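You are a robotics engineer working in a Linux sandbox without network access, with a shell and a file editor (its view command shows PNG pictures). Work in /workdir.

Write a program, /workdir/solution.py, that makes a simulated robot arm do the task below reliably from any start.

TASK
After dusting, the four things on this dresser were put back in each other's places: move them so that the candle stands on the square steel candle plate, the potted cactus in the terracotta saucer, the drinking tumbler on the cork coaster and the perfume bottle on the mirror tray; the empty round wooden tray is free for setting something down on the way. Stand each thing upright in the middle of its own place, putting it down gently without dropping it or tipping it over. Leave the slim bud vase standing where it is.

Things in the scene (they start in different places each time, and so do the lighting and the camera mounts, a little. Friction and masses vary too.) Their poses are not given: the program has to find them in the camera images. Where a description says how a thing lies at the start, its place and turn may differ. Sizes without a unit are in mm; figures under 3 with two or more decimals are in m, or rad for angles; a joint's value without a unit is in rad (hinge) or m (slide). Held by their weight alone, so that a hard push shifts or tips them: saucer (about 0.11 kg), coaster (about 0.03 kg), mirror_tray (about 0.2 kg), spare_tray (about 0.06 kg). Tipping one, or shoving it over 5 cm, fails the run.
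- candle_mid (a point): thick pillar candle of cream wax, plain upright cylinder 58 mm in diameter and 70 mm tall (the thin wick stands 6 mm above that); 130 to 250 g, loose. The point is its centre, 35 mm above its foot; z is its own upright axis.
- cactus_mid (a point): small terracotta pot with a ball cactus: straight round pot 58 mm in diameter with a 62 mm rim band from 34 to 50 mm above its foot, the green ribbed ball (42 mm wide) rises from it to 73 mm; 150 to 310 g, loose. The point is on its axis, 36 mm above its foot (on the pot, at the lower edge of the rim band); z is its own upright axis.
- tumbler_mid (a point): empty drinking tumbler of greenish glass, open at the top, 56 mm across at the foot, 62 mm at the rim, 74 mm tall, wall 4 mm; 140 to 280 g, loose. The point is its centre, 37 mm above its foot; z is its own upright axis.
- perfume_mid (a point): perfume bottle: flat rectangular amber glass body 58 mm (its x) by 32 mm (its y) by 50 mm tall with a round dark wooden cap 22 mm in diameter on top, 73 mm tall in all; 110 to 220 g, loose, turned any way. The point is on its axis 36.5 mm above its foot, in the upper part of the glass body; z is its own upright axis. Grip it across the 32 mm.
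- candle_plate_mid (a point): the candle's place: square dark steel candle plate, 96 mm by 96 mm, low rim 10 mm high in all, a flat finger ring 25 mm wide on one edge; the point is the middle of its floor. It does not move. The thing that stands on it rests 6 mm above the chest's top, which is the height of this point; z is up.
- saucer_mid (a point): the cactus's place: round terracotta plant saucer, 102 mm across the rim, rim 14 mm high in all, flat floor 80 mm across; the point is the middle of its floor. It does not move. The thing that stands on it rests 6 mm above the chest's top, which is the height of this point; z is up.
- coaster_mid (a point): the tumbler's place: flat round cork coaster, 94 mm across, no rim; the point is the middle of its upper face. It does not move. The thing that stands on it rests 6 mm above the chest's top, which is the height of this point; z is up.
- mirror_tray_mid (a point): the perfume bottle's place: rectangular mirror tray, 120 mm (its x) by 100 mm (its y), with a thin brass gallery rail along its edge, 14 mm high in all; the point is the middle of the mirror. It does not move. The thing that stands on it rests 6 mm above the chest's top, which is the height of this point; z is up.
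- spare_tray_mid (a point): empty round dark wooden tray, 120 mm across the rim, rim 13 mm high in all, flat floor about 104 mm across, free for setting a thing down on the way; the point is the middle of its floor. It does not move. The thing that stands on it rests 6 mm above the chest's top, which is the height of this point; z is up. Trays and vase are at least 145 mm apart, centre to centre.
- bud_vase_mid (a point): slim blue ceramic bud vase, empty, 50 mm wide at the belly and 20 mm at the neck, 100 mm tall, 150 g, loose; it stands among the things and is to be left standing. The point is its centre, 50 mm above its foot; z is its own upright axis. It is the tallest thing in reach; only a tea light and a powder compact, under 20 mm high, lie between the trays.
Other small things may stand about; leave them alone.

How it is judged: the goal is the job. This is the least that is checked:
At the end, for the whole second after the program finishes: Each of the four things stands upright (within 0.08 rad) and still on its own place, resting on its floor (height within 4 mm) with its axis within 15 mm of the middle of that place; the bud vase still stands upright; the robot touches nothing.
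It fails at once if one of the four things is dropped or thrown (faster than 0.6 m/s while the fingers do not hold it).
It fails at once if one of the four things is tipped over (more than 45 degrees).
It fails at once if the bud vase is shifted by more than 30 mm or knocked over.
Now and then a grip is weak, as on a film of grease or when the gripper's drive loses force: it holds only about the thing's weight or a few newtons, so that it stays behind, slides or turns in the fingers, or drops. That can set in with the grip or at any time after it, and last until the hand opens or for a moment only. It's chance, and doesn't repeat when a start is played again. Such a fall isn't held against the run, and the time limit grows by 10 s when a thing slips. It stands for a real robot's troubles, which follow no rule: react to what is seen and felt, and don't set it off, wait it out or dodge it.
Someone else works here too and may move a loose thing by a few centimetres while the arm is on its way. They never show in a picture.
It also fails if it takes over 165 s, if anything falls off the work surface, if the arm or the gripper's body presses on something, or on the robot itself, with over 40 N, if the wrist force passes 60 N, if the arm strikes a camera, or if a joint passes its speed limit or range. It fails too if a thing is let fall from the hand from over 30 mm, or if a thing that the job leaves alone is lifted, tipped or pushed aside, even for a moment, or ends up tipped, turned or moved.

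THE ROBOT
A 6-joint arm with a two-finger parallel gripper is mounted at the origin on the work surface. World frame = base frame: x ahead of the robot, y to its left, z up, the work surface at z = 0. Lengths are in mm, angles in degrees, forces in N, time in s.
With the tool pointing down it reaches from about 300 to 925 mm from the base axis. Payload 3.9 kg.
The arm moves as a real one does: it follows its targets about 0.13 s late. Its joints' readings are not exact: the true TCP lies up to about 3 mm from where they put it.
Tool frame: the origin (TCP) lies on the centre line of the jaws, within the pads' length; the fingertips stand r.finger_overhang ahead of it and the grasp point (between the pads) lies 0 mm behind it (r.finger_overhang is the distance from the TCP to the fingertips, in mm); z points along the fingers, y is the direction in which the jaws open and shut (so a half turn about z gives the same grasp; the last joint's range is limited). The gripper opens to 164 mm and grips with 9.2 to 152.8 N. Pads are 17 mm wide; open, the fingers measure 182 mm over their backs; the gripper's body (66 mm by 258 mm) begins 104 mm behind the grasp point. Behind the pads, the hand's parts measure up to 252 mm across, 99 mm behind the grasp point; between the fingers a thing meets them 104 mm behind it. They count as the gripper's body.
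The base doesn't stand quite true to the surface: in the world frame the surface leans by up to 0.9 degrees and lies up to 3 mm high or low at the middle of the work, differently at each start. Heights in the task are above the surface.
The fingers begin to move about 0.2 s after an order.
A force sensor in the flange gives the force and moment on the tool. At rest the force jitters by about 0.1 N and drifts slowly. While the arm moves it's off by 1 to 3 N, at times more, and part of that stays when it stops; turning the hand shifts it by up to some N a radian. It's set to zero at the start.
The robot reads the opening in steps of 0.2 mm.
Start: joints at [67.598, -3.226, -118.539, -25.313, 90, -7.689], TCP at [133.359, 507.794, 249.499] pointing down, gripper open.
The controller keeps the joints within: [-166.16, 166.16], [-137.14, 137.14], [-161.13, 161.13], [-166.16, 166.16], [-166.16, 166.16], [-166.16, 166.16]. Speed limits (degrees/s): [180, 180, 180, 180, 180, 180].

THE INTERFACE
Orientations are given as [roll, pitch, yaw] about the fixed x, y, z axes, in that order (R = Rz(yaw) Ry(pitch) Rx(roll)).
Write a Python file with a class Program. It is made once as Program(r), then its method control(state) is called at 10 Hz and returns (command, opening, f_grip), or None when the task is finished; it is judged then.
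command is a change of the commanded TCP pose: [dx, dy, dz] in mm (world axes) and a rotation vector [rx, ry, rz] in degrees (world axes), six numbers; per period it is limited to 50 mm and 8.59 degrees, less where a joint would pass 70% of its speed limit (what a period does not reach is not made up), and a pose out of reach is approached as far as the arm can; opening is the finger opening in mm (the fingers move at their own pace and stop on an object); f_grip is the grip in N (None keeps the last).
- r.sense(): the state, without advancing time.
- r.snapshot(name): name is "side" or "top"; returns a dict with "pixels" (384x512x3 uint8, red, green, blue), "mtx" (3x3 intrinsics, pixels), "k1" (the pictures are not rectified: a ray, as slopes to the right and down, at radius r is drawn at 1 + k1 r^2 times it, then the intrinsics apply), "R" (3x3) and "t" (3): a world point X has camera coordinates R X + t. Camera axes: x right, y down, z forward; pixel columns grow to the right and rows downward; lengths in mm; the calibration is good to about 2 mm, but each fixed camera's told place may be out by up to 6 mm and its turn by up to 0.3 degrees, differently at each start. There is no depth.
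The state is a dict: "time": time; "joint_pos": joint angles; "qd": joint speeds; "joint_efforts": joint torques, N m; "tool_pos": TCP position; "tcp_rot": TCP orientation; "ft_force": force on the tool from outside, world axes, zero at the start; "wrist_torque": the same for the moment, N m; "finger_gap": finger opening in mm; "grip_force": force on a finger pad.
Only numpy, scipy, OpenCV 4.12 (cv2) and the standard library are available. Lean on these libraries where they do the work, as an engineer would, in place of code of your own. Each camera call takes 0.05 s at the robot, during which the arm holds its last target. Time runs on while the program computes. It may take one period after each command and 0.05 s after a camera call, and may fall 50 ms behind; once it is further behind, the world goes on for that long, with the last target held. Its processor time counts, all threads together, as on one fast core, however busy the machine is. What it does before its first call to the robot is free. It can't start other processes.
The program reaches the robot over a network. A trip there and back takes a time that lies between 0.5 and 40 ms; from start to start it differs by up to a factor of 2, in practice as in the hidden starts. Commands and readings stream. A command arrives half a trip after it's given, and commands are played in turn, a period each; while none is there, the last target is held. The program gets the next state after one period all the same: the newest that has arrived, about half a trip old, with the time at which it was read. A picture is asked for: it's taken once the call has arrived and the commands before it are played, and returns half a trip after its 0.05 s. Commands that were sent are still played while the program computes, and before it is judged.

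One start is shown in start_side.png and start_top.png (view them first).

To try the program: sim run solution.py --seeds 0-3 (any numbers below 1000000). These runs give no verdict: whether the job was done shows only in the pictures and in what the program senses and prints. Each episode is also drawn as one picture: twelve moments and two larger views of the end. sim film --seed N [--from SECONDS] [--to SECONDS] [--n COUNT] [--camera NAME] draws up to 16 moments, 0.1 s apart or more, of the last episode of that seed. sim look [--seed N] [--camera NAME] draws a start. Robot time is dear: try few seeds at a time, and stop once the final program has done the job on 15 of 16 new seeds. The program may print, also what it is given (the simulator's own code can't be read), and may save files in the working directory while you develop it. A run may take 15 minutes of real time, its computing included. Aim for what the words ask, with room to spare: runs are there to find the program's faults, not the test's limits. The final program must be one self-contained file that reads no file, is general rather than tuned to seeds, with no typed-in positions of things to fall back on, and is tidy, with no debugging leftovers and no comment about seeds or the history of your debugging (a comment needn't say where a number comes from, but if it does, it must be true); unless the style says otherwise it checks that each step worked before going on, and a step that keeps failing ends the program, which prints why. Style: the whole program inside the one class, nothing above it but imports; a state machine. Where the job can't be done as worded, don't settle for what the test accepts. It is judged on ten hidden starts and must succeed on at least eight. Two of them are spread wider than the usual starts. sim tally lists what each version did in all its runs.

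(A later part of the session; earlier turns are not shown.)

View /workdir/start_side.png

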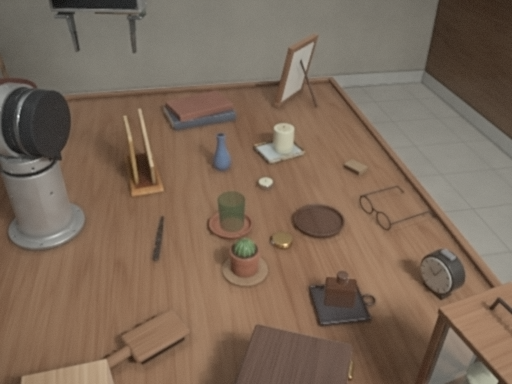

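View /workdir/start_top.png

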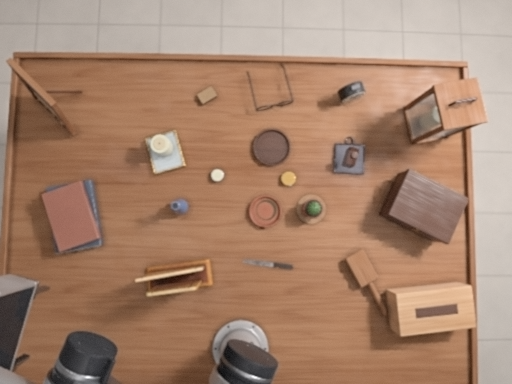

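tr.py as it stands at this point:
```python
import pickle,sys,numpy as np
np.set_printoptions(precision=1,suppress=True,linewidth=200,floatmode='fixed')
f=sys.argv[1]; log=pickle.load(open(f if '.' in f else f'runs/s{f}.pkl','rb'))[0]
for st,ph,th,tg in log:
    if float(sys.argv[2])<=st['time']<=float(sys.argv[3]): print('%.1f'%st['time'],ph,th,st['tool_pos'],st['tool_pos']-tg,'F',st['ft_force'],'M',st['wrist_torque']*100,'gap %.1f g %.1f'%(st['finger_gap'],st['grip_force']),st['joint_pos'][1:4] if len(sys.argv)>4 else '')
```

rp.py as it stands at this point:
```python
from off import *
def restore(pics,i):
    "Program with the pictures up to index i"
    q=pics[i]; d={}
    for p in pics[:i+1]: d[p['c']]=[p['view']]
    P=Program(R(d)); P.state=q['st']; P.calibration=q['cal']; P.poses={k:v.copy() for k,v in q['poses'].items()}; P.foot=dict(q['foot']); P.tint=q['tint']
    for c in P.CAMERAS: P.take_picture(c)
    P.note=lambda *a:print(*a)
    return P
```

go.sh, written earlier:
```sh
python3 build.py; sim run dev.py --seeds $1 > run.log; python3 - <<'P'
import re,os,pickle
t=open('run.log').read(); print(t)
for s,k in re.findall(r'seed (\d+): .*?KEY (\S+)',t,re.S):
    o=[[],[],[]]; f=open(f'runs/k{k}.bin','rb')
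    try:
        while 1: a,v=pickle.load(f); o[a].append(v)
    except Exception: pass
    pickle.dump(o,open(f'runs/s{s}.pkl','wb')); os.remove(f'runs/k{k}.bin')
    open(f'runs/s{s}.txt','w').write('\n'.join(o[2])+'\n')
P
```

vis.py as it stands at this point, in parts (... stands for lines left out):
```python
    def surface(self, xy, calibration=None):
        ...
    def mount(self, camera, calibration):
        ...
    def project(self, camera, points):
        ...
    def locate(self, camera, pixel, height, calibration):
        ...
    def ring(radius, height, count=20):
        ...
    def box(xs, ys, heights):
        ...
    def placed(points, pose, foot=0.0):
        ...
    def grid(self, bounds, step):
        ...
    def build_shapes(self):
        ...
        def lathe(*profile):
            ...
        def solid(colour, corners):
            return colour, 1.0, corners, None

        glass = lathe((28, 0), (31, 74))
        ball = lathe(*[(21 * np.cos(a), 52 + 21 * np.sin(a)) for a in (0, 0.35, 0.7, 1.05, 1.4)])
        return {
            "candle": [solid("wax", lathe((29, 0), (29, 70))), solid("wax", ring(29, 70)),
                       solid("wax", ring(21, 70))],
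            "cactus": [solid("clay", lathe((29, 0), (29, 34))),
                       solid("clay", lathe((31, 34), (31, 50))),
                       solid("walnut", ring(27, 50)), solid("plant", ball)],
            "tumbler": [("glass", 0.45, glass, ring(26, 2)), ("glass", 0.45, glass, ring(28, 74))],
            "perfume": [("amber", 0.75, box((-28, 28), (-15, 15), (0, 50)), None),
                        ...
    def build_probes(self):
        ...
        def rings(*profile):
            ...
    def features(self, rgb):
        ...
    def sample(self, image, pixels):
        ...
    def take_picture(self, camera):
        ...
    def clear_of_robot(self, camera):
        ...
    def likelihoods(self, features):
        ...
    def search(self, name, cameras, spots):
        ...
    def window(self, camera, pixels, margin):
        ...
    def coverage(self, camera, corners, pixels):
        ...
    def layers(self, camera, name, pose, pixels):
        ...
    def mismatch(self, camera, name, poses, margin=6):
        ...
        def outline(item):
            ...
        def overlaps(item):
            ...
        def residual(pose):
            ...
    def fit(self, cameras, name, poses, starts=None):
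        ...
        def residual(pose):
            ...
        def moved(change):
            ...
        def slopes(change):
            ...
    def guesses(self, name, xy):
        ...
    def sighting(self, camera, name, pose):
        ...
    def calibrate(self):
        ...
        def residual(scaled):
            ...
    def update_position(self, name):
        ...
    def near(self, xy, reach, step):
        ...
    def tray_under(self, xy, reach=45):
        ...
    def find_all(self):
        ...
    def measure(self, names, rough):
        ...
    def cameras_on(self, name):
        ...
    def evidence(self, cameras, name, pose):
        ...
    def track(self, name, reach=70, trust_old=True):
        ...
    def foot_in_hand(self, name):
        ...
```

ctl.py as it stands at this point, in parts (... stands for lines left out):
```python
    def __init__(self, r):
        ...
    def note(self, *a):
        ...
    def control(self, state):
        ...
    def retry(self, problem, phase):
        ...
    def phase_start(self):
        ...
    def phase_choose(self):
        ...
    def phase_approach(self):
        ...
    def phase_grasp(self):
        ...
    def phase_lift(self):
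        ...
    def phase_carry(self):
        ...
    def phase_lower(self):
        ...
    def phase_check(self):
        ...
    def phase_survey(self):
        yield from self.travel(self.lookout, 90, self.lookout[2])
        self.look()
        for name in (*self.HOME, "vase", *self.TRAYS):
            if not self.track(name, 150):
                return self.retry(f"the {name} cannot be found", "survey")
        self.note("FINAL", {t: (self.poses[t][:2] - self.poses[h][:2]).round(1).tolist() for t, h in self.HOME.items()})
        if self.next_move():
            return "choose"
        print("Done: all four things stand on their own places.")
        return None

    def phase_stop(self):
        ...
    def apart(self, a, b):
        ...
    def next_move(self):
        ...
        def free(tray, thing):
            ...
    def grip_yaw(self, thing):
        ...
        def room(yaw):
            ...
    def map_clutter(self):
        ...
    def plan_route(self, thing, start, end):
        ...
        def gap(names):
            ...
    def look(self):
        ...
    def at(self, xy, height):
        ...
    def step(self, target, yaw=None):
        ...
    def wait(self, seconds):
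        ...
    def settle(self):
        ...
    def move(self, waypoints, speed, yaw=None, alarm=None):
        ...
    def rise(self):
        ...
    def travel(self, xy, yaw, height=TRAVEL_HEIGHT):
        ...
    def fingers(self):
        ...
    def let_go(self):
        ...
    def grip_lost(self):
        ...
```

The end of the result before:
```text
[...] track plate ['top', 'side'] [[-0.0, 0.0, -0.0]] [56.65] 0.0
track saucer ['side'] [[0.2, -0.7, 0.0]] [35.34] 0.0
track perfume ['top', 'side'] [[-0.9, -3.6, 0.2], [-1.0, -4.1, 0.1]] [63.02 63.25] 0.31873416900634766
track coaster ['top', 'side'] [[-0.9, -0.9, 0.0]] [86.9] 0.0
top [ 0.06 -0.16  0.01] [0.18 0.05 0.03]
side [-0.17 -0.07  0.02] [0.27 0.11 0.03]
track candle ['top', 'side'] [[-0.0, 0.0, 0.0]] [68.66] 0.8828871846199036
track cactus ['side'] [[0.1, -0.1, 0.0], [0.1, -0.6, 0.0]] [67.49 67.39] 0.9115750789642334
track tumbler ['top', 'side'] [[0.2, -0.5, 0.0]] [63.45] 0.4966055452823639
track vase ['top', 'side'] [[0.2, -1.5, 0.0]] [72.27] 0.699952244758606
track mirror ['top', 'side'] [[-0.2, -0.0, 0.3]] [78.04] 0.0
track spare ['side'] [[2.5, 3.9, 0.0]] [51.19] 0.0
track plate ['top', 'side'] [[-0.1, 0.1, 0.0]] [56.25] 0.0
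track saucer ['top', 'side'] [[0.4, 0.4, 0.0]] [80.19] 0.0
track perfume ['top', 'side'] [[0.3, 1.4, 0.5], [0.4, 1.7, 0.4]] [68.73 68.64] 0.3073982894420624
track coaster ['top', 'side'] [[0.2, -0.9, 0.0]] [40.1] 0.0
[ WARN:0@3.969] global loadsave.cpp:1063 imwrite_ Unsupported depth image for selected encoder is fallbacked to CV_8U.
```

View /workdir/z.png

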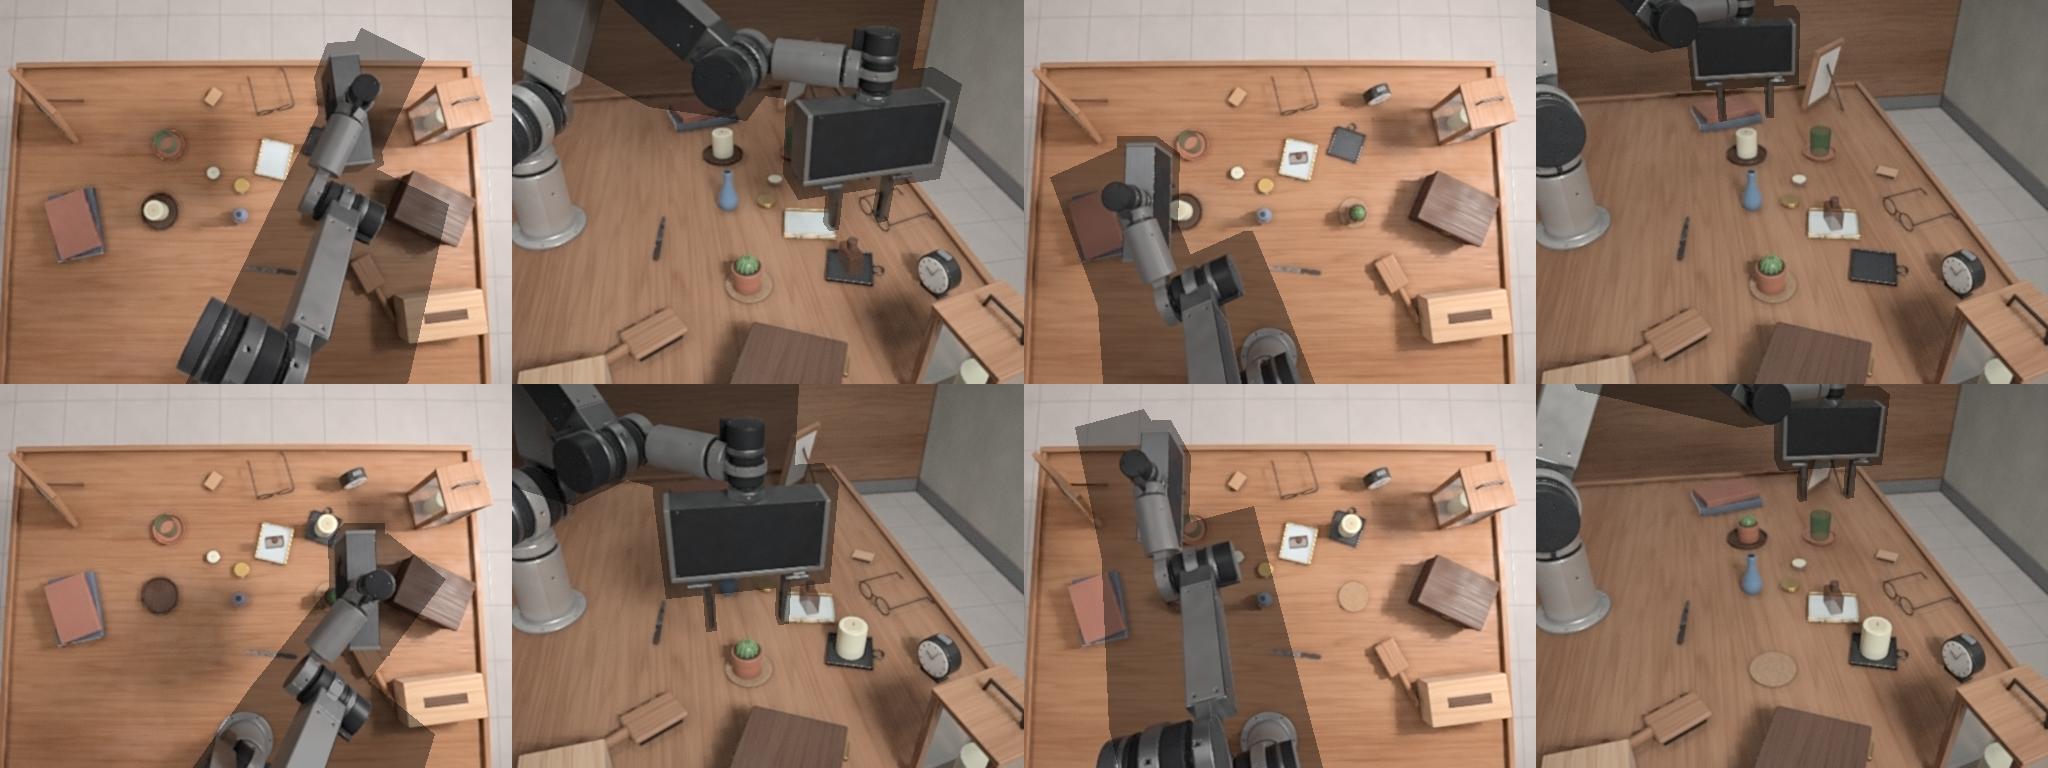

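```bash
cd /workdir; sed -i 's/"pale amber": .*/"pale amber": ((0.0, -0.13, 0.015), (0.2, 0.05, 0.03)),/' col.txt
sed -i 's/("amber", 0.75, box/("amber", 0.6, box/' vis.py
sed -i 's/            if not self.track(name, 150):/            if not self.track(name, 150) and name not in self.TRAYS:/' ctl.py
time bash go.sh 1-4; grep -h -E "RETRY|RESYNC|sag|touch|RELEASE|FINAL|gap|start" runs/s[1-4].txt
```

```text
seed 1: ran (98.72 s, 6.43 s of it while the program computed)
  peaks (forces smoothed over 0.04 s; joint_speed as a share of its limit): {'wrist_N': 16.03, 'joint_speed': 0.56}
  printed:
    KEY -5.532
    71 s: the perfume is off the middle of its place; trying again
    83 s: the perfume is off the middle of its place; trying again
    Done: all four things stand on their own places.
seed 2: ran (84.48 s, 8.39 s of it while the program computed)
  peaks (forces smoothed over 0.04 s; joint_speed as a share of its limit): {'wrist_N': 16.39, 'joint_speed': 0.34}
  printed:
    KEY -37.322
    11 s: the candle slid in the fingers; trying again
    Done: all four things stand on their own places.
seed 3: ran (91.87 s, 7.76 s of it while the program computed)
  peaks (forces smoothed over 0.04 s; joint_speed as a share of its limit): {'wrist_N': 16.71, 'joint_speed': 0.36}
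  printed:
    KEY -15.456
    Done: all four things stand on their own places.
seed 4: ran (93.28 s, 8.57 s of it while the program computed)
  peaks (forces smoothed over 0.04 s; joint_speed as a share of its limit): {'wrist_N': 20.01, 'joint_speed': 0.4}
  printed:
    KEY -16.216
    Done: all four things stand on their own places.
seed 1 drawn, picture: /workdir/pics/film_66_1.png
seed 2 drawn, picture: /workdir/pics/film_66_2.png
seed 3 drawn, picture: /workdir/pics/film_66_3.png
seed 4 drawn, picture: /workdir/pics/film_66_4.png
4 run

0.0 PHASE start None None
9.1 gap 57.72 19.99 [-0.4  0.2  0.2]
9.9 sag 1.69 [-0.4  0.2 -2.4]
11.6 sag 1.56 [ 0.5  0.  -2.1]
13.4 touch 1.24 10.80
15.7 RELEASE candle [-4.5  0.2] home [-4.2  0.4]
21.9 gap 32.12 19.71 [0.5 0.2 0.1]
22.7 sag -4.30 [-0.1  0.  -2. ]
27.0 sag -4.43 [-0.1  0.5 -2.4]
28.8 touch 2.30 9.91
31.2 RELEASE perfume [ -5.7 -21.1] home [ -5.4 -20.8]
37.1 gap 61.63 20.00 [ 0.4 -0.2  0.1]
37.9 sag 3.74 [ 0.6  0.1 -3.2]
40.5 sag 1.44 [ 0.5  0.2 -2.7]
42.3 touch 2.40 12.36
44.6 RELEASE cactus [ 1.9 -0.1] home [2.3 0.4]
49.7 gap 60.33 19.69 [-0.1 -0.2  0.4]
50.5 sag 1.67 [-0.1 -0.  -2.3]
52.6 sag -0.47 [-0.6  0.  -2.5]
54.5 touch 0.01 9.56
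56.8 RELEASE tumbler [0.3 0.3] home [0.7 0.7]
62.2 gap 57.72 20.00 [ 0.1 -0.1  0.7]
63.0 sag -0.29 [ 0.6 -0.3 -2.7]
67.0 sag 1.48 [ 0.1 -0.3 -1.8]
69.0 touch -1.44 10.48
71.3 RELEASE candle [-1.7 -2. ] home [-1.5 -1.6]
71.3 RETRY the perfume is off the middle of its place
77.2 gap 31.90 19.98 [-0.  -0.2  0.1]
78.0 sag -6.34 [-0.3  0.5 -3. ]
78.7 sag -6.70 [-0.   0.3 -2.3]
80.6 touch 0.47 16.73
83.0 RELEASE perfume [1.1 7.1] home [1.4 7.4]
83.0 RETRY the perfume is off the middle of its place
87.5 gap 31.90 20.00 [-0.6 -0.4  0.3]
88.3 sag -0.30 [ 0.3  0.4 -2.5]
89.0 sag -0.88 [-0.1  0.7 -2.5]
90.9 touch 0.47 16.37
93.3 RELEASE perfume [-0.3  0.9] home [0.1 1.2]
96.7 FINAL {'candle': [-1.3, -1.8], 'cactus': [2.3, -0.7], 'tumbler': [1.1, -0.1], 'perfume': [-0.7, 0.2]}
0.0 PHASE start None None
10.2 gap 57.72 19.99 [0.2 0.1 0.1]
11.0 sag 17.65 [ 0.3  0.2 -1.6]
11.0 RETRY the candle slid in the fingers
11.9 touch 11.55 2.60
14.2 RELEASE candle [4.  0.9] home [-81.3 311.1]
18.3 gap 57.72 20.00 [0.2 0.3 0.1]
19.1 sag -0.34 [-0.4  0.3 -2.1]
22.3 sag -0.51 [ 0.1  0.7 -1.3]
24.4 touch -1.19 8.28
26.7 RELEASE candle [ 0.1 -0.4] home [ 0.5 -0.2]
31.6 gap 60.54 19.44 [ 0.4 -0.2 -0.4]
32.4 sag -0.30 [ 0.2  0.3 -3.2]
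34.5 sag 1.53 [ 0.  -0.1 -2.8]
36.3 touch 2.04 9.34
38.6 RELEASE tumbler [1.  3.6] home [1.4 4.1]
43.7 gap 61.63 20.00 [ 0.3 -0.2  0. ]
44.5 sag -0.31 [-0.   0.2 -2.3]
47.1 sag -0.44 [-0.   0.4 -2.4]
49.2 touch -1.47 12.14
51.5 RELEASE cactus [ 0.1 -1.9] home [ 0.4 -1.5]
56.5 gap 32.12 19.68 [-0.5  0.2 -0.2]
57.3 sag -0.33 [-0.4  0.3 -2.1]
61.7 sag -2.45 [-0.4 -0.2 -2. ]
63.4 touch 3.85 13.52
65.8 RELEASE perfume [0.1 5.4] home [0.5 5.8]
71.8 gap 57.72 19.99 [ 0.2 -0.  -0. ]
72.6 sag -0.28 [ 0.3  0.7 -2.8]
74.3 sag -0.45 [ 0.3  0.5 -2. ]
76.4 touch -1.23 11.07
78.7 RELEASE candle [-0.1 -1.7] home [ 0.3 -1.4]
81.9 FINAL {'candle': [0.4, -0.1], 'cactus': [-0.9, -0.8], 'tumbler': [0.9, -0.3], 'perfume': [0.1, 2.0]}
0.0 PHASE start None None
10.1 gap 57.72 19.93 [-0.7  0.4  1.9]
10.9 sag 1.68 [ 0.5 -0.3 -3. ]
13.6 sag 5.50 [ 0.6 -0.4 -2.2]
15.4 touch 2.50 14.92
17.7 RELEASE candle [-0.1 -3.7] home [ 0.2 -3.3]
22.6 gap 60.54 19.76 [ 0.3 -0.1 -0.4]
23.4 sag 3.64 [ 0.5  0.2 -2.7]
27.3 sag -6.40 [-0.3 -0.1 -2.5]
29.5 touch -2.51 10.02
31.8 RELEASE tumbler [0.4 3.3] home [0.8 3.7]
37.2 gap 57.72 19.94 [-0.4 -0.2  0.7]
38.0 sag 1.63 [-0.1 -0.1 -2.4]
40.0 sag 1.54 [-0.3 -0.8 -1.9]
41.8 touch 1.40 16.34
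44.1 RELEASE candle [ 0.5 -0.6] home [ 0.7 -0.2]
49.5 gap 61.63 19.99 [ 0.  -0.2  0.4]
50.3 sag -0.24 [ 0.  -0.6 -3. ]
52.6 sag -0.57 [-0.1 -0.2 -2.1]
54.7 touch -1.52 10.91
57.0 RELEASE cactus [-0.3 -1.1] home [-0.1 -0.7]
62.8 gap 32.55 19.46 [-0.3 -0.3  0.5]
63.5 sag -0.27 [-0.3 -0.3 -2.8]
67.2 sag -0.51 [ 0.1 -0.5 -2.5]
68.9 touch 4.01 10.85
71.2 RELEASE perfume [-0.1  3. ] home [0.4 3.4]
76.2 gap 61.63 20.00 [-0.  -0.2  0.4]
77.1 sag -0.35 [-0.1  0.3 -2.7]
80.8 sag -2.45 [-0.   0.1 -3.1]
83.4 touch -1.39 9.30
85.7 RELEASE cactus [-2.2  1.4] home [-1.7  1.6]
89.4 FINAL {'candle': [0.2, -0.7], 'cactus': [-1.3, 2.2], 'tumbler': [0.1, 4.0], 'perfume': [-1.0, -1.8]}
0.0 PHASE start None None
10.7 gap 57.72 20.00 [-0.3 -0.1  1.6]
11.5 sag 1.53 [-0.6  0.5 -2.6]
16.3 sag 1.37 [-1.2 -0.8 -2.4]
18.2 touch -0.38 5.15
20.6 RELEASE candle [-3.  -2.8] home [-2.8 -2.4]
25.7 gap 60.11 20.00 [-0.1 -0.3  0.1]
26.6 sag 1.60 [-0.6 -0.3 -2.1]
30.6 sag -0.65 [ 0.1  0.5 -1.9]
33.1 touch 1.48 18.17
35.4 RELEASE tumbler [-0.7  2.1] home [-0.4  2.5]
41.5 gap 57.72 19.99 [-0.   0.2 -0.3]
42.4 sag 1.56 [-0.  -0.1 -2.1]
45.3 sag 1.44 [-0.7 -0.1 -2.2]
47.3 touch 0.56 11.35
49.6 RELEASE candle [-1.2 -1.8] home [-0.9 -1.4]
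54.6 gap 61.63 20.00 [ 0.6  0.4 -0.6]
55.4 sag -0.42 [ 0.   0.3 -3.7]
57.6 sag -0.62 [ 0.2 -0.2 -3.4]
59.6 touch 0.31 12.51
61.9 RELEASE cactus [0.5 0.3] home [0.8 0.9]
67.5 gap 31.90 19.94 [ 0.2 -0.1  1.5]
68.3 sag -6.42 [-0.3  0.  -2.1]
70.0 sag -4.61 [ 0.1 -0.4 -2.1]
72.0 touch 0.30 12.74
74.4 RELEASE perfume [-0.4  4.6] home [-0.1  5. ]
79.2 gap 61.63 20.00 [ 0.8 -0.9 -0.4]
80.0 sag 1.61 [-0.1 -1.  -3.6]
83.8 sag 5.44 [-0.7 -0.6 -3.5]
85.3 touch 4.64 12.61
87.6 RELEASE cactus [-0.1 -0.2] home [0.2 0.2]
90.7 FINAL {'candle': [-1.0, -1.0], 'cactus': [-1.3, -0.2], 'tumbler': [-0.6, 1.8], 'perfume': [-1.2, 0.8]}

real	1m39.753s
user	0m0.672s
sys	0m0.184s
```

```bash
cd /workdir; python3 tr.py 2 9.8 13; grep -E "perfume" runs/s1.txt | grep -v route; python3 tr.py 3 10 16 ; python3 - <<'E'
from rp import *
def crop(P,c,n,S=6,w=32):
    px=P.project(c,np.append(P.poses[n][:2],35)).astype(int)
    im=cv2.resize(P.views[c]['pixels'][...,::-1],None,fx=S,fy=S,interpolation=cv2.INTER_CUBIC)
    for part in P.shapes[n]:
        q=(P.project(c,P.placed(part[2],P.poses[n],P.foot[n]))+.5)*S
        cv2.polylines(im,[cv2.convexHull(q.astype(np.int32))],True,(255,255,0),1)
    return im[(px[1]-w)*S:(px[1]+w)*S,(px[0]-w)*S:(px[0]+w)*S]
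log,pics,txt=pickle.load(open('runs/s1.pkl','rb'))
ims=[]
for i,q in enumerate(pics):
    if q['c']=='side' and q['thing']=='perfume':
        P=restore(pics,i); ims.append(crop(P,'side','perfume').copy()); cv2.putText(ims[-1],'%.1f %s'%(q['st']['time'],q['phase']),(5,20),0,.7,(255,255,255),2)
ims+=[ims[0]*0]*4
cv2.imwrite('z.png',np.vstack([np.hstack(ims[i:i+4]) for i in (0,4,8)]))
E
```

View /workdir/z.png

```text
9.9 grasp candle [561.4 194.6  49.9] [0.2 0.4 0.5] F [0.2 0.1 0.3] M [-1.8 -0.8  0.9] gap 80.9 g 0.0 
10.0 grasp candle [561.3 194.5  49.9] [0.2 0.4 0.5] F [-3.4 -0.4  2.8] M [ -7.0 101.9   0.1] gap 66.2 g 2.0 
10.1 grasp candle [561.3 194.5  49.8] [0.1 0.3 0.5] F [0.3 0.1 0.5] M [ 0.4 -7.8  0.5] gap 57.7 g 20.0 
10.2 lift candle [561.3 194.5  49.8] [ 0.1  0.4 -1.9] F [ 0.0 -0.2  0.4] M [ 2.5 -5.0  0.3] gap 57.7 g 20.0 
10.3 lift candle [561.3 194.5  49.8] [ 0.1  0.4 -6.7] F [ 0.7  0.4 -0.3] M [  2.5 -19.2   0.9] gap 57.9 g 7.0 
10.4 lift candle [560.5 194.3  50.8] [ -0.7   0.2 -10.5] F [ 0.4  0.7 -0.8] M [  0.3 -13.6   0.7] gap 57.9 g 6.0 
10.5 lift candle [560.2 194.3  54.5] [ -0.9   0.1 -11.5] F [-0.3  0.1 -1.6] M [-0.6  2.2  0.3] gap 57.9 g 6.0 
10.6 lift candle [560.7 194.4  59.6] [-0.5  0.2 -8.8] F [ 0.4 -0.2 -1.2] M [-0.6  6.4  0.1] gap 57.9 g 6.0 
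10.7 lift candle [561.0 194.4  64.5] [-0.1  0.3 -3.9] F [ 0.1  0.7 -0.9] M [0.1 6.3 1.7] gap 57.9 g 6.0 
10.8 lift candle [561.3 194.5  67.6] [ 0.2  0.4 -0.7] F [-0.1  0.2 -0.5] M [-0.3  8.6  1.4] gap 57.9 g 6.0 
10.9 lift candle [561.3 194.5  68.6] [0.2 0.4 0.2] F [-0.4 -0.3 -1.1] M [ 0.1  4.2 -0.4] gap 57.9 g 6.0 
11.0 lower candle [561.3 194.5  68.7] [0.1 0.3 0.3] F [ 0.2 -0.1 -1.3] M [-0.1  1.2 -0.5] gap 57.9 g 6.0 
11.1 lower candle [561.3 194.5  68.8] [0.1 0.4 1.6] F [ 0.3 -0.3 -1.4] M [-0.2  3.0  0.1] gap 57.9 g 6.0 
11.2 lower candle [561.3 194.6  68.8] [0.1 0.4 2.8] F [ 0.1 -0.3 -1.0] M [-0.2  2.5 -0.6] gap 57.9 g 6.0 
11.3 lower candle [561.6 194.6  68.6] [0.5 0.4 3.9] F [-0.7 -0.4  0.1] M [-3.6 19.3 -0.9] gap 57.9 g 6.0 
11.4 lower candle [562.2 194.7  67.9] [1.0 0.6 4.3] F [-1.0 -0.5  0.3] M [-1.7 19.0 -0.9] gap 57.9 g 6.0 
11.5 lower candle [562.2 194.7  66.6] [1.1 0.6 4.2] F [-0.4 -0.2  0.7] M [0.6 9.8 0.3] gap 57.9 g 6.0 
11.6 lower candle [562.1 194.7  65.2] [1.0 0.5 4.0] F [0.9 0.7 0.5] M [ -0.4 -26.1   0.9] gap 57.9 g 6.0 
11.7 lower candle [561.8 194.6  63.7] [0.7 0.5 3.7] F [1.0 0.4 1.1] M [ -1.2 -25.0   0.4] gap 57.9 g 6.0 
11.8 lower candle [561.6 194.6  62.2] [0.5 0.4 3.5] F [1.4 0.3 0.9] M [  0.5 -25.9   0.7] gap 57.9 g 6.0 
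11.9 lower candle [561.5 194.6  60.9] [0.3 0.4 0.0] F [ 1.2 -0.0  1.2] M [ -1.2 -25.5   0.6] gap 57.9 g 6.0 
12.0 lower candle [561.3 194.5  60.0] [ 0.2  0.3 -0.9] F [ 1.0 -0.2  0.2] M [  0.1 -21.2  -0.3] gap 57.9 g 6.0 
12.1 lower candle [561.1 194.5  60.0] [-0.1  0.3 -0.9] F [ 0.8  0.4 -0.6] M [ -0.2 -11.6   1.1] gap 57.9 g 6.0 
12.2 lower candle [560.8 194.4  60.3] [-0.3  0.2 -0.6] F [ 1.0  0.2 -0.5] M [ -0.9 -11.8  -0.7] gap 57.9 g 6.0 
12.3 lower candle [560.8 194.4  60.6] [-0.4  0.3 -0.3] F [ 1.0  0.1 -0.6] M [  0.2 -13.2   0.9] gap 57.9 g 6.0 
12.4 lower candle [560.8 194.4  60.8] [-0.4  0.2 -0.2] F [ 1.0  0.1 -0.6] M [ -1.0 -10.4   1.2] gap 57.9 g 6.0 
12.5 lower candle [560.8 194.4  60.9] [-0.3  0.3  0.0] F [0.5 0.2 0.2] M [-0.1 -0.6  0.7] gap 66.0 g 0.0 
12.6 lower candle [560.9 194.4  61.0] [-0.3  0.3  0.1] F [ 0.3 -0.2  0.2] M [-0.6 -1.8 -0.8] gap 80.1 g 0.0 
12.7 lower candle [561.0 194.4  61.1] [-0.1  0.3  0.2] F [0.5 0.3 0.0] M [-1.4 -0.8  0.5] gap 94.8 g 0.0 
12.8 lower candle [561.2 194.5  61.3] [0.0 0.3 0.3] F [0.6 0.2 0.1] M [-0.8 -0.1 -0.1] gap 101.1 g 0.0 
12.9 lower candle [561.2 194.5  61.3] [0.1 0.3 0.4] F [ 0.2 -0.1  0.2] M [ 0.3 -0.8  0.5] gap 102.0 g 0.0 
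0.1 {'candle': [505.3, -162.5, 0.0], 'cactus': [699.3, 68.3, 0.0], 'tumbler': [507.8, 34.5, 0.0], 'vase': [440.8, 253.6, 0.0], 'mirror': [508.2, -164.1, -1.3], 'spare': [512.8, -319.0, 0.0], 'plate': [503.7, 36.5, 18.6], 'saucer': [539.6, 311.9, 0.0], 'perfume': [536.3, 313.0, 167.7], 'coaster': [697.2, 69.3, 0.0]} [ 1.7 -2.2  0.1  0.2  0.1  0.  -1.7  2.1  1.7 -0.2  0.  -0.1 -0.8 -0.   0. ]
5.9 track perfume ['top'] [[0.3, 1.4, -0.2], [-28.6, -17.0, -113.2]] [38.9 11.1] 0.47
15.7 PHASE approach perfume mirror
18.6 track perfume ['side'] [[-0.2, -3.7, 1.1], [-1.4, -7.8, -127.2]] [59.6 48.6] 0.66
18.6 PHASE grasp perfume mirror
21.9 PHASE lift perfume mirror
22.7 PHASE carry perfume mirror
27.0 PHASE lower perfume mirror
30.9 PHASE check perfume mirror
31.2 track perfume ['side'] [[0.9, 7.3, -1.6], [-5.7, -21.1, 178.9]] [58.9 61.2] 0.36
31.2 RELEASE perfume [ -5.7 -21.1] home [ -5.4 -20.8]
31.2 PHASE choose perfume mirror
33.9 track perfume ['side'] [[-0.0, -0.4, -0.2], [0.0, -0.1, 0.0]] [62.1 61.9] 0.35
46.5 track perfume ['top', 'side'] [[-0.0, -0.1, 0.4], [6.2, 27.4, -179.9]] [49.9 60.6] 0.49
59.1 track perfume ['top', 'side'] [[-0.4, 0.0, -0.1], [-0.6, 0.1, 0.4]] [76.5 76.5] 0.46
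71.3 RETRY the perfume is off the middle of its place
71.3 PHASE approach perfume mirror
73.8 track perfume ['side'] [[1.0, 0.9, -0.7], [1.0, 1.2, -0.6]] [58.5 58.5] 0.36
73.8 PHASE grasp perfume mirror
77.2 PHASE lift perfume mirror
78.0 PHASE carry perfume mirror
78.7 PHASE lower perfume mirror
82.7 PHASE check perfume mirror
83.0 track perfume ['side'] [[1.1, 7.1, 0.9], [-4.9, -18.1, 165.2]] [58.6 50.2] 0.36
83.0 RELEASE perfume [1.1 7.1] home [1.4 7.4]
83.0 PHASE choose perfume mirror
83.0 RETRY the perfume is off the middle of its place
83.0 PHASE approach perfume mirror
84.3 track perfume ['side'] [[-0.0, 0.2, 0.2], [-5.0, -23.7, 156.1]] [60.  45.8] 0.33
84.3 PHASE grasp perfume mirror
87.5 PHASE lift perfume mirror
88.3 PHASE carry perfume mirror
89.0 PHASE lower perfume mirror
93.0 PHASE check perfume mirror
93.3 track perfume ['side'] [[-0.3, 0.9, -0.8], [-7.4, -17.0, 115.9]] [61.3 36.1] 0.31
93.3 RELEASE perfume [-0.3  0.9] home [0.1 1.2]
93.3 PHASE choose perfume mirror
93.3 PHASE survey perfume mirror
96.7 track perfume ['top', 'side'] [[-0.7, -0.9, 2.1], [-0.8, -0.9, 2.3]] [61.4 61.4] 0.42
96.7 FINAL {'candle': [-1.3, -1.8], 'cactus': [2.3, -0.7], 'tumbler': [1.1, -0.1], 'perfume': [-0.7, 0.2]}
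10.1 lift candle [ 517.6 -182.3   48.8] [ 0.2  0.3 -1.9] F [-1.5  0.5  1.9] M [ 6.1 24.4  1.8] gap 57.7 g 19.9 
10.2 lift candle [ 517.6 -182.3   48.7] [ 0.1  0.3 -6.6] F [ 0.2 -0.0 -0.9] M [ -2.9 -15.0   0.5] gap 57.7 g 19.9 
10.3 lift candle [ 516.7 -181.8   49.7] [ -0.8   0.8 -10.5] F [-0.2 -0.6 -2.8] M [-2.8 -3.5  0.9] gap 57.7 g 19.9 
10.4 lift candle [ 516.4 -181.7   53.3] [ -1.0   0.9 -11.5] F [-1.4  0.3 -3.4] M [-1.9 -1.0  0.6] gap 57.7 g 19.9 
10.5 lift candle [ 517.0 -181.9   58.5] [-0.5  0.7 -8.7] F [-1.0  0.0 -2.6] M [-1.1 -2.8  0.5] gap 57.7 g 19.9 
10.6 lift candle [ 517.4 -182.1   63.4] [-0.1  0.4 -3.8] F [-0.5  0.4 -2.4] M [-1.6 -2.7  0.6] gap 57.7 g 19.9 
10.7 lift candle [ 517.6 -182.3   66.6] [ 0.2  0.3 -0.7] F [-0.2 -0.4 -2.3] M [-1.6 -1.3  0.0] gap 57.7 g 19.9 
10.8 lift candle [ 517.6 -182.2   67.5] [0.1 0.4 0.2] F [-0.2 -0.2 -2.7] M [-1.4 -1.5 -0.0] gap 57.7 g 19.9 
10.9 carry candle [ 517.5 -182.2   67.6] [ 1.7 -0.8  0.3] F [-0.3 -0.2 -3.1] M [-2.4 -1.7  1.3] gap 57.7 g 19.9 
11.0 carry candle [ 517.5 -182.2   67.7] [ 7.7 -5.2  0.6] F [-0.4 -0.1 -3.0] M [-0.9 -0.8  0.5] gap 57.7 g 19.9 
11.1 carry candle [ 516.4 -181.6   68.2] [ 16.8 -12.1   1.2] F [ 0.9 -0.4 -2.6] M [ -9.6 -12.6   0.1] gap 57.7 g 19.9 
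11.2 carry candle [ 511.3 -177.9   68.0] [ 21.9 -19.0   1.2] F [ 0.4 -0.9 -1.9] M [-11.6 -13.8  -0.3] gap 57.7 g 19.9 
11.3 carry candle [ 502.5 -171.0   67.7] [ 22.4 -23.7   1.0] F [-0.0 -0.8 -2.9] M [-10.1  -6.0   0.2] gap 57.7 g 19.9 
11.4 carry candle [ 492.7 -161.4   67.5] [ 19.4 -27.0   0.9] F [-0.2 -0.5 -2.6] M [-6.6 -0.9  0.3] gap 57.7 g 19.9 
11.5 carry candle [ 483.6 -150.3   67.3] [ 13.1 -30.2   0.9] F [-0.7 -0.5 -2.1] M [-4.8  3.1  0.4] gap 57.7 g 19.9 
11.6 carry candle [ 476.4 -137.8   67.2] [  6.4 -32.4   0.8] F [-1.1 -0.1 -2.6] M [-4.6  9.9  1.1] gap 57.7 g 19.9 
11.7 carry candle [ 472.4 -123.9   67.1] [  2.4 -33.3   0.7] F [-1.0 -0.3 -2.3] M [-2.7  7.1 -0.1] gap 57.7 g 19.9 
11.8 carry candle [ 470.9 -109.3   67.0] [  0.9 -33.5   0.7] F [-0.6 -0.5 -2.8] M [-2.1  2.0  0.3] gap 57.7 g 19.9 
11.9 carry candle [470.6 -94.6  66.9] [  0.6 -33.5   0.7] F [-0.0  0.1 -1.9] M [-1.6 -1.1  0.8] gap 57.7 g 19.9 
12.0 carry candle [470.4 -79.7  66.8] [  0.4 -33.5   0.6] F [-0.4 -0.7 -2.5] M [-1.8 -1.9  0.3] gap 57.7 g 19.9 
12.1 carry candle [470.4 -65.0  66.8] [  0.4 -33.5   0.6] F [-0.3  0.0 -2.2] M [-1.5 -1.0  0.8] gap 57.7 g 19.9 
12.2 carry candle [470.4 -50.2  66.7] [  0.4 -33.4   0.6] F [-1.0 -0.6 -1.8] M [-1.9 -0.1  0.5] gap 57.7 g 19.9 
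12.3 carry candle [470.4 -35.5  66.6] [  0.4 -33.5   0.6] F [ 0.1 -0.4 -2.1] M [-2.1 -1.4  0.7] gap 57.7 g 19.9 
12.4 carry candle [470.3 -20.7  66.6] [  0.3 -33.5   0.6] F [-0.3 -0.7 -2.6] M [-1.3 -1.6  0.4] gap 57.7 g 19.9 
12.5 carry candle [470.4  -6.0  66.5] [  0.4 -33.5   0.6] F [-0.5 -0.4 -1.8] M [-0.3 -1.0  0.5] gap 57.7 g 19.9 
12.6 carry candle [470.3   8.8  66.5] [  0.3 -33.5   0.7] F [-0.4 -1.1 -2.4] M [-1.6 -3.0 -0.5] gap 57.7 g 19.9 
12.7 carry candle [469.8  23.6  66.5] [ -0.2 -33.4   0.7] F [-0.2  0.2 -2.1] M [-1.4  0.1  0.0] gap 57.7 g 19.9 
12.8 carry candle [469.6  38.4  66.5] [ -0.4 -33.4   0.8] F [-0.4 -0.4 -2.7] M [-0.3 -1.5  0.5] gap 57.7 g 19.9 
12.9 carry candle [469.8  53.1  66.6] [ -0.2 -33.5   1.0] F [ 0.2 -0.4 -2.9] M [-1.3 -1.3 -0.2] gap 57.7 g 19.9 
13.0 carry candle [469.7  67.8  66.5] [  0.1 -31.5   0.9] F [ 0.1 -0.1 -1.8] M [-0.6 -0.8  0.8] gap 57.7 g 19.9 
13.1 carry candle [469.6  82.3  66.5] [  0.2 -24.3   0.9] F [-1.0 -0.7 -1.7] M [ 2.0 -0.1  0.0] gap 57.7 g 19.9 
13.2 carry candle [469.5  95.1  66.4] [  0.2 -13.6   0.8] F [-0.9  0.4 -2.0] M [10.9 -0.9 -0.5] gap 57.7 g 19.9 
13.3 carry candle [469.4 103.8  66.3] [ 0.1 -5.0  0.7] F [-0.7  1.3 -2.0] M [14.3 -0.2 -0.0] gap 57.7 g 19.9 
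13.4 carry candle [469.4 107.7  66.2] [ 0.1 -1.0  0.6] F [-0.8  0.3 -1.9] M [ 7.7 -1.6 -0.0] gap 57.7 g 19.9 
13.5 carry candle [469.4 108.8  66.1] [0.1 0.1 0.5] F [-0.1 -0.1 -2.3] M [ 2.6 -1.9 -1.0] gap 57.7 g 19.9 
13.6 lower candle [469.5 109.0  66.1] [0.1 0.2 0.5] F [-0.1 -0.3 -2.3] M [-0.6 -1.1 -0.2] gap 57.7 g 19.9 
13.8 lower candle [469.5 109.0  66.1] [0.2 0.3 1.7] F [-0.2 -0.0 -2.1] M [-0.3 -1.7  0.2] gap 57.7 g 19.9 
13.9 lower candle [469.4 109.0  65.8] [0.1 0.3 2.7] F [-0.3 -0.2 -1.9] M [-1.0 -1.9  0.3] gap 57.7 g 19.9 
14.0 lower candle [469.7 109.1  65.1] [0.3 0.3 3.1] F [-0.5 -0.2 -1.9] M [-0.4 -1.4 -0.9] gap 57.7 g 19.9 
14.1 lower candle [470.3 109.1  64.4] [1.0 0.4 3.6] F [-0.7  0.2 -2.0] M [-0.2 -4.2  1.1] gap 57.7 g 19.9 
14.2 lower candle [470.1 109.1  63.1] [0.8 0.4 3.6] F [-0.4  0.2 -2.0] M [ 0.1 -1.0 -0.1] gap 57.7 g 19.9 
14.3 lower candle [469.9 109.1  61.8] [0.5 0.4 3.4] F [-0.1  0.1 -2.4] M [ 0.6 -1.1 -0.4] gap 57.7 g 19.9 
14.4 lower candle [469.7 109.1  60.5] [0.4 0.4 3.3] F [-0.5 -0.4 -1.9] M [ 0.2 -2.3 -0.2] gap 57.7 g 19.9 
14.5 lower candle [469.6 109.1  59.3] [0.3 0.4 3.3] F [-0.3  0.3 -2.0] M [ 0.9 -0.2  0.4] gap 57.7 g 19.9 
14.6 lower candle [469.6 109.1  58.0] [0.2 0.4 3.3] F [-0.9  0.3 -1.9] M [ 0.3 -0.5  0.5] gap 57.7 g 19.9 
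14.7 lower candle [469.6 109.1  56.9] [0.3 0.4 3.3] F [-0.9  0.4 -2.3] M [-0.2 -0.1  1.5] gap 57.7 g 19.9 
14.8 lower candle [469.6 109.1  55.6] [0.2 0.4 3.2] F [-0.9  0.2 -2.2] M [ 0.1 -0.9  0.3] gap 57.7 g 19.9 
14.9 lower candle [469.5 109.1  54.4] [0.2 0.4 3.3] F [-0.8  0.3 -1.9] M [ 0.3 -1.0 -0.0] gap 57.7 g 19.9 
15.0 lower candle [469.6 109.1  53.3] [0.2 0.4 3.3] F [-0.6 -0.0 -2.1] M [-0.0 -1.9  0.1] gap 57.7 g 19.9 
15.1 lower candle [469.6 109.0  52.0] [0.2 0.3 3.3] F [-0.5 -0.3 -2.2] M [-0.7 -1.3 -0.1] gap 57.7 g 19.9 
15.2 lower candle [469.5 109.1  50.8] [0.2 0.4 3.2] F [ 0.0 -0.0 -1.8] M [-1.0 -1.0  0.9] gap 57.7 g 19.9 
15.3 lower candle [469.5 109.1  49.6] [0.2 0.4 3.2] F [-0.4 -0.1 -1.4] M [-0.6 -1.6  0.5] gap 57.7 g 19.9 
15.4 lower candle [470.3 109.2  49.1] [0.9 0.4 0.0] F [-3.3 -0.2 12.8] M [ -5.8 126.4   1.5] gap 57.7 g 19.8 
15.5 lower candle [471.1 109.3  49.1] [ 1.7  0.5 -0.0] F [-4.7 -0.6 15.2] M [ -7.9 159.3   1.4] gap 57.7 g 19.8 
15.6 lower candle [470.3 109.2  49.1] [ 0.9  0.4 -0.0] F [-0.1 -0.2  1.3] M [  2.5 -11.3   0.6] gap 57.7 g 19.9 
15.7 lower candle [469.6 109.2  49.1] [ 0.2  0.4 -0.0] F [0.5 0.2 0.2] M [  2.7 -17.7  -0.6] gap 57.7 g 19.9 
15.8 lower candle [469.3 109.1  49.1] [-0.0  0.4  0.0] F [ 0.6  0.2 -0.6] M [  1.2 -12.2  -1.3] gap 57.7 g 19.9 
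15.9 lower candle [469.2 109.1  49.1] [-0.1  0.4  0.1] F [ 0.6 -0.2 -1.4] M [ 0.9 -5.9  0.2] gap 57.7 g 19.9 
16.0 lower candle [469.2 109.1  49.3] [-0.1  0.4  0.2] F [ 0.3 -0.1 -0.3] M [-0.0 -2.9  0.8] gap 65.8 g 0.0
```

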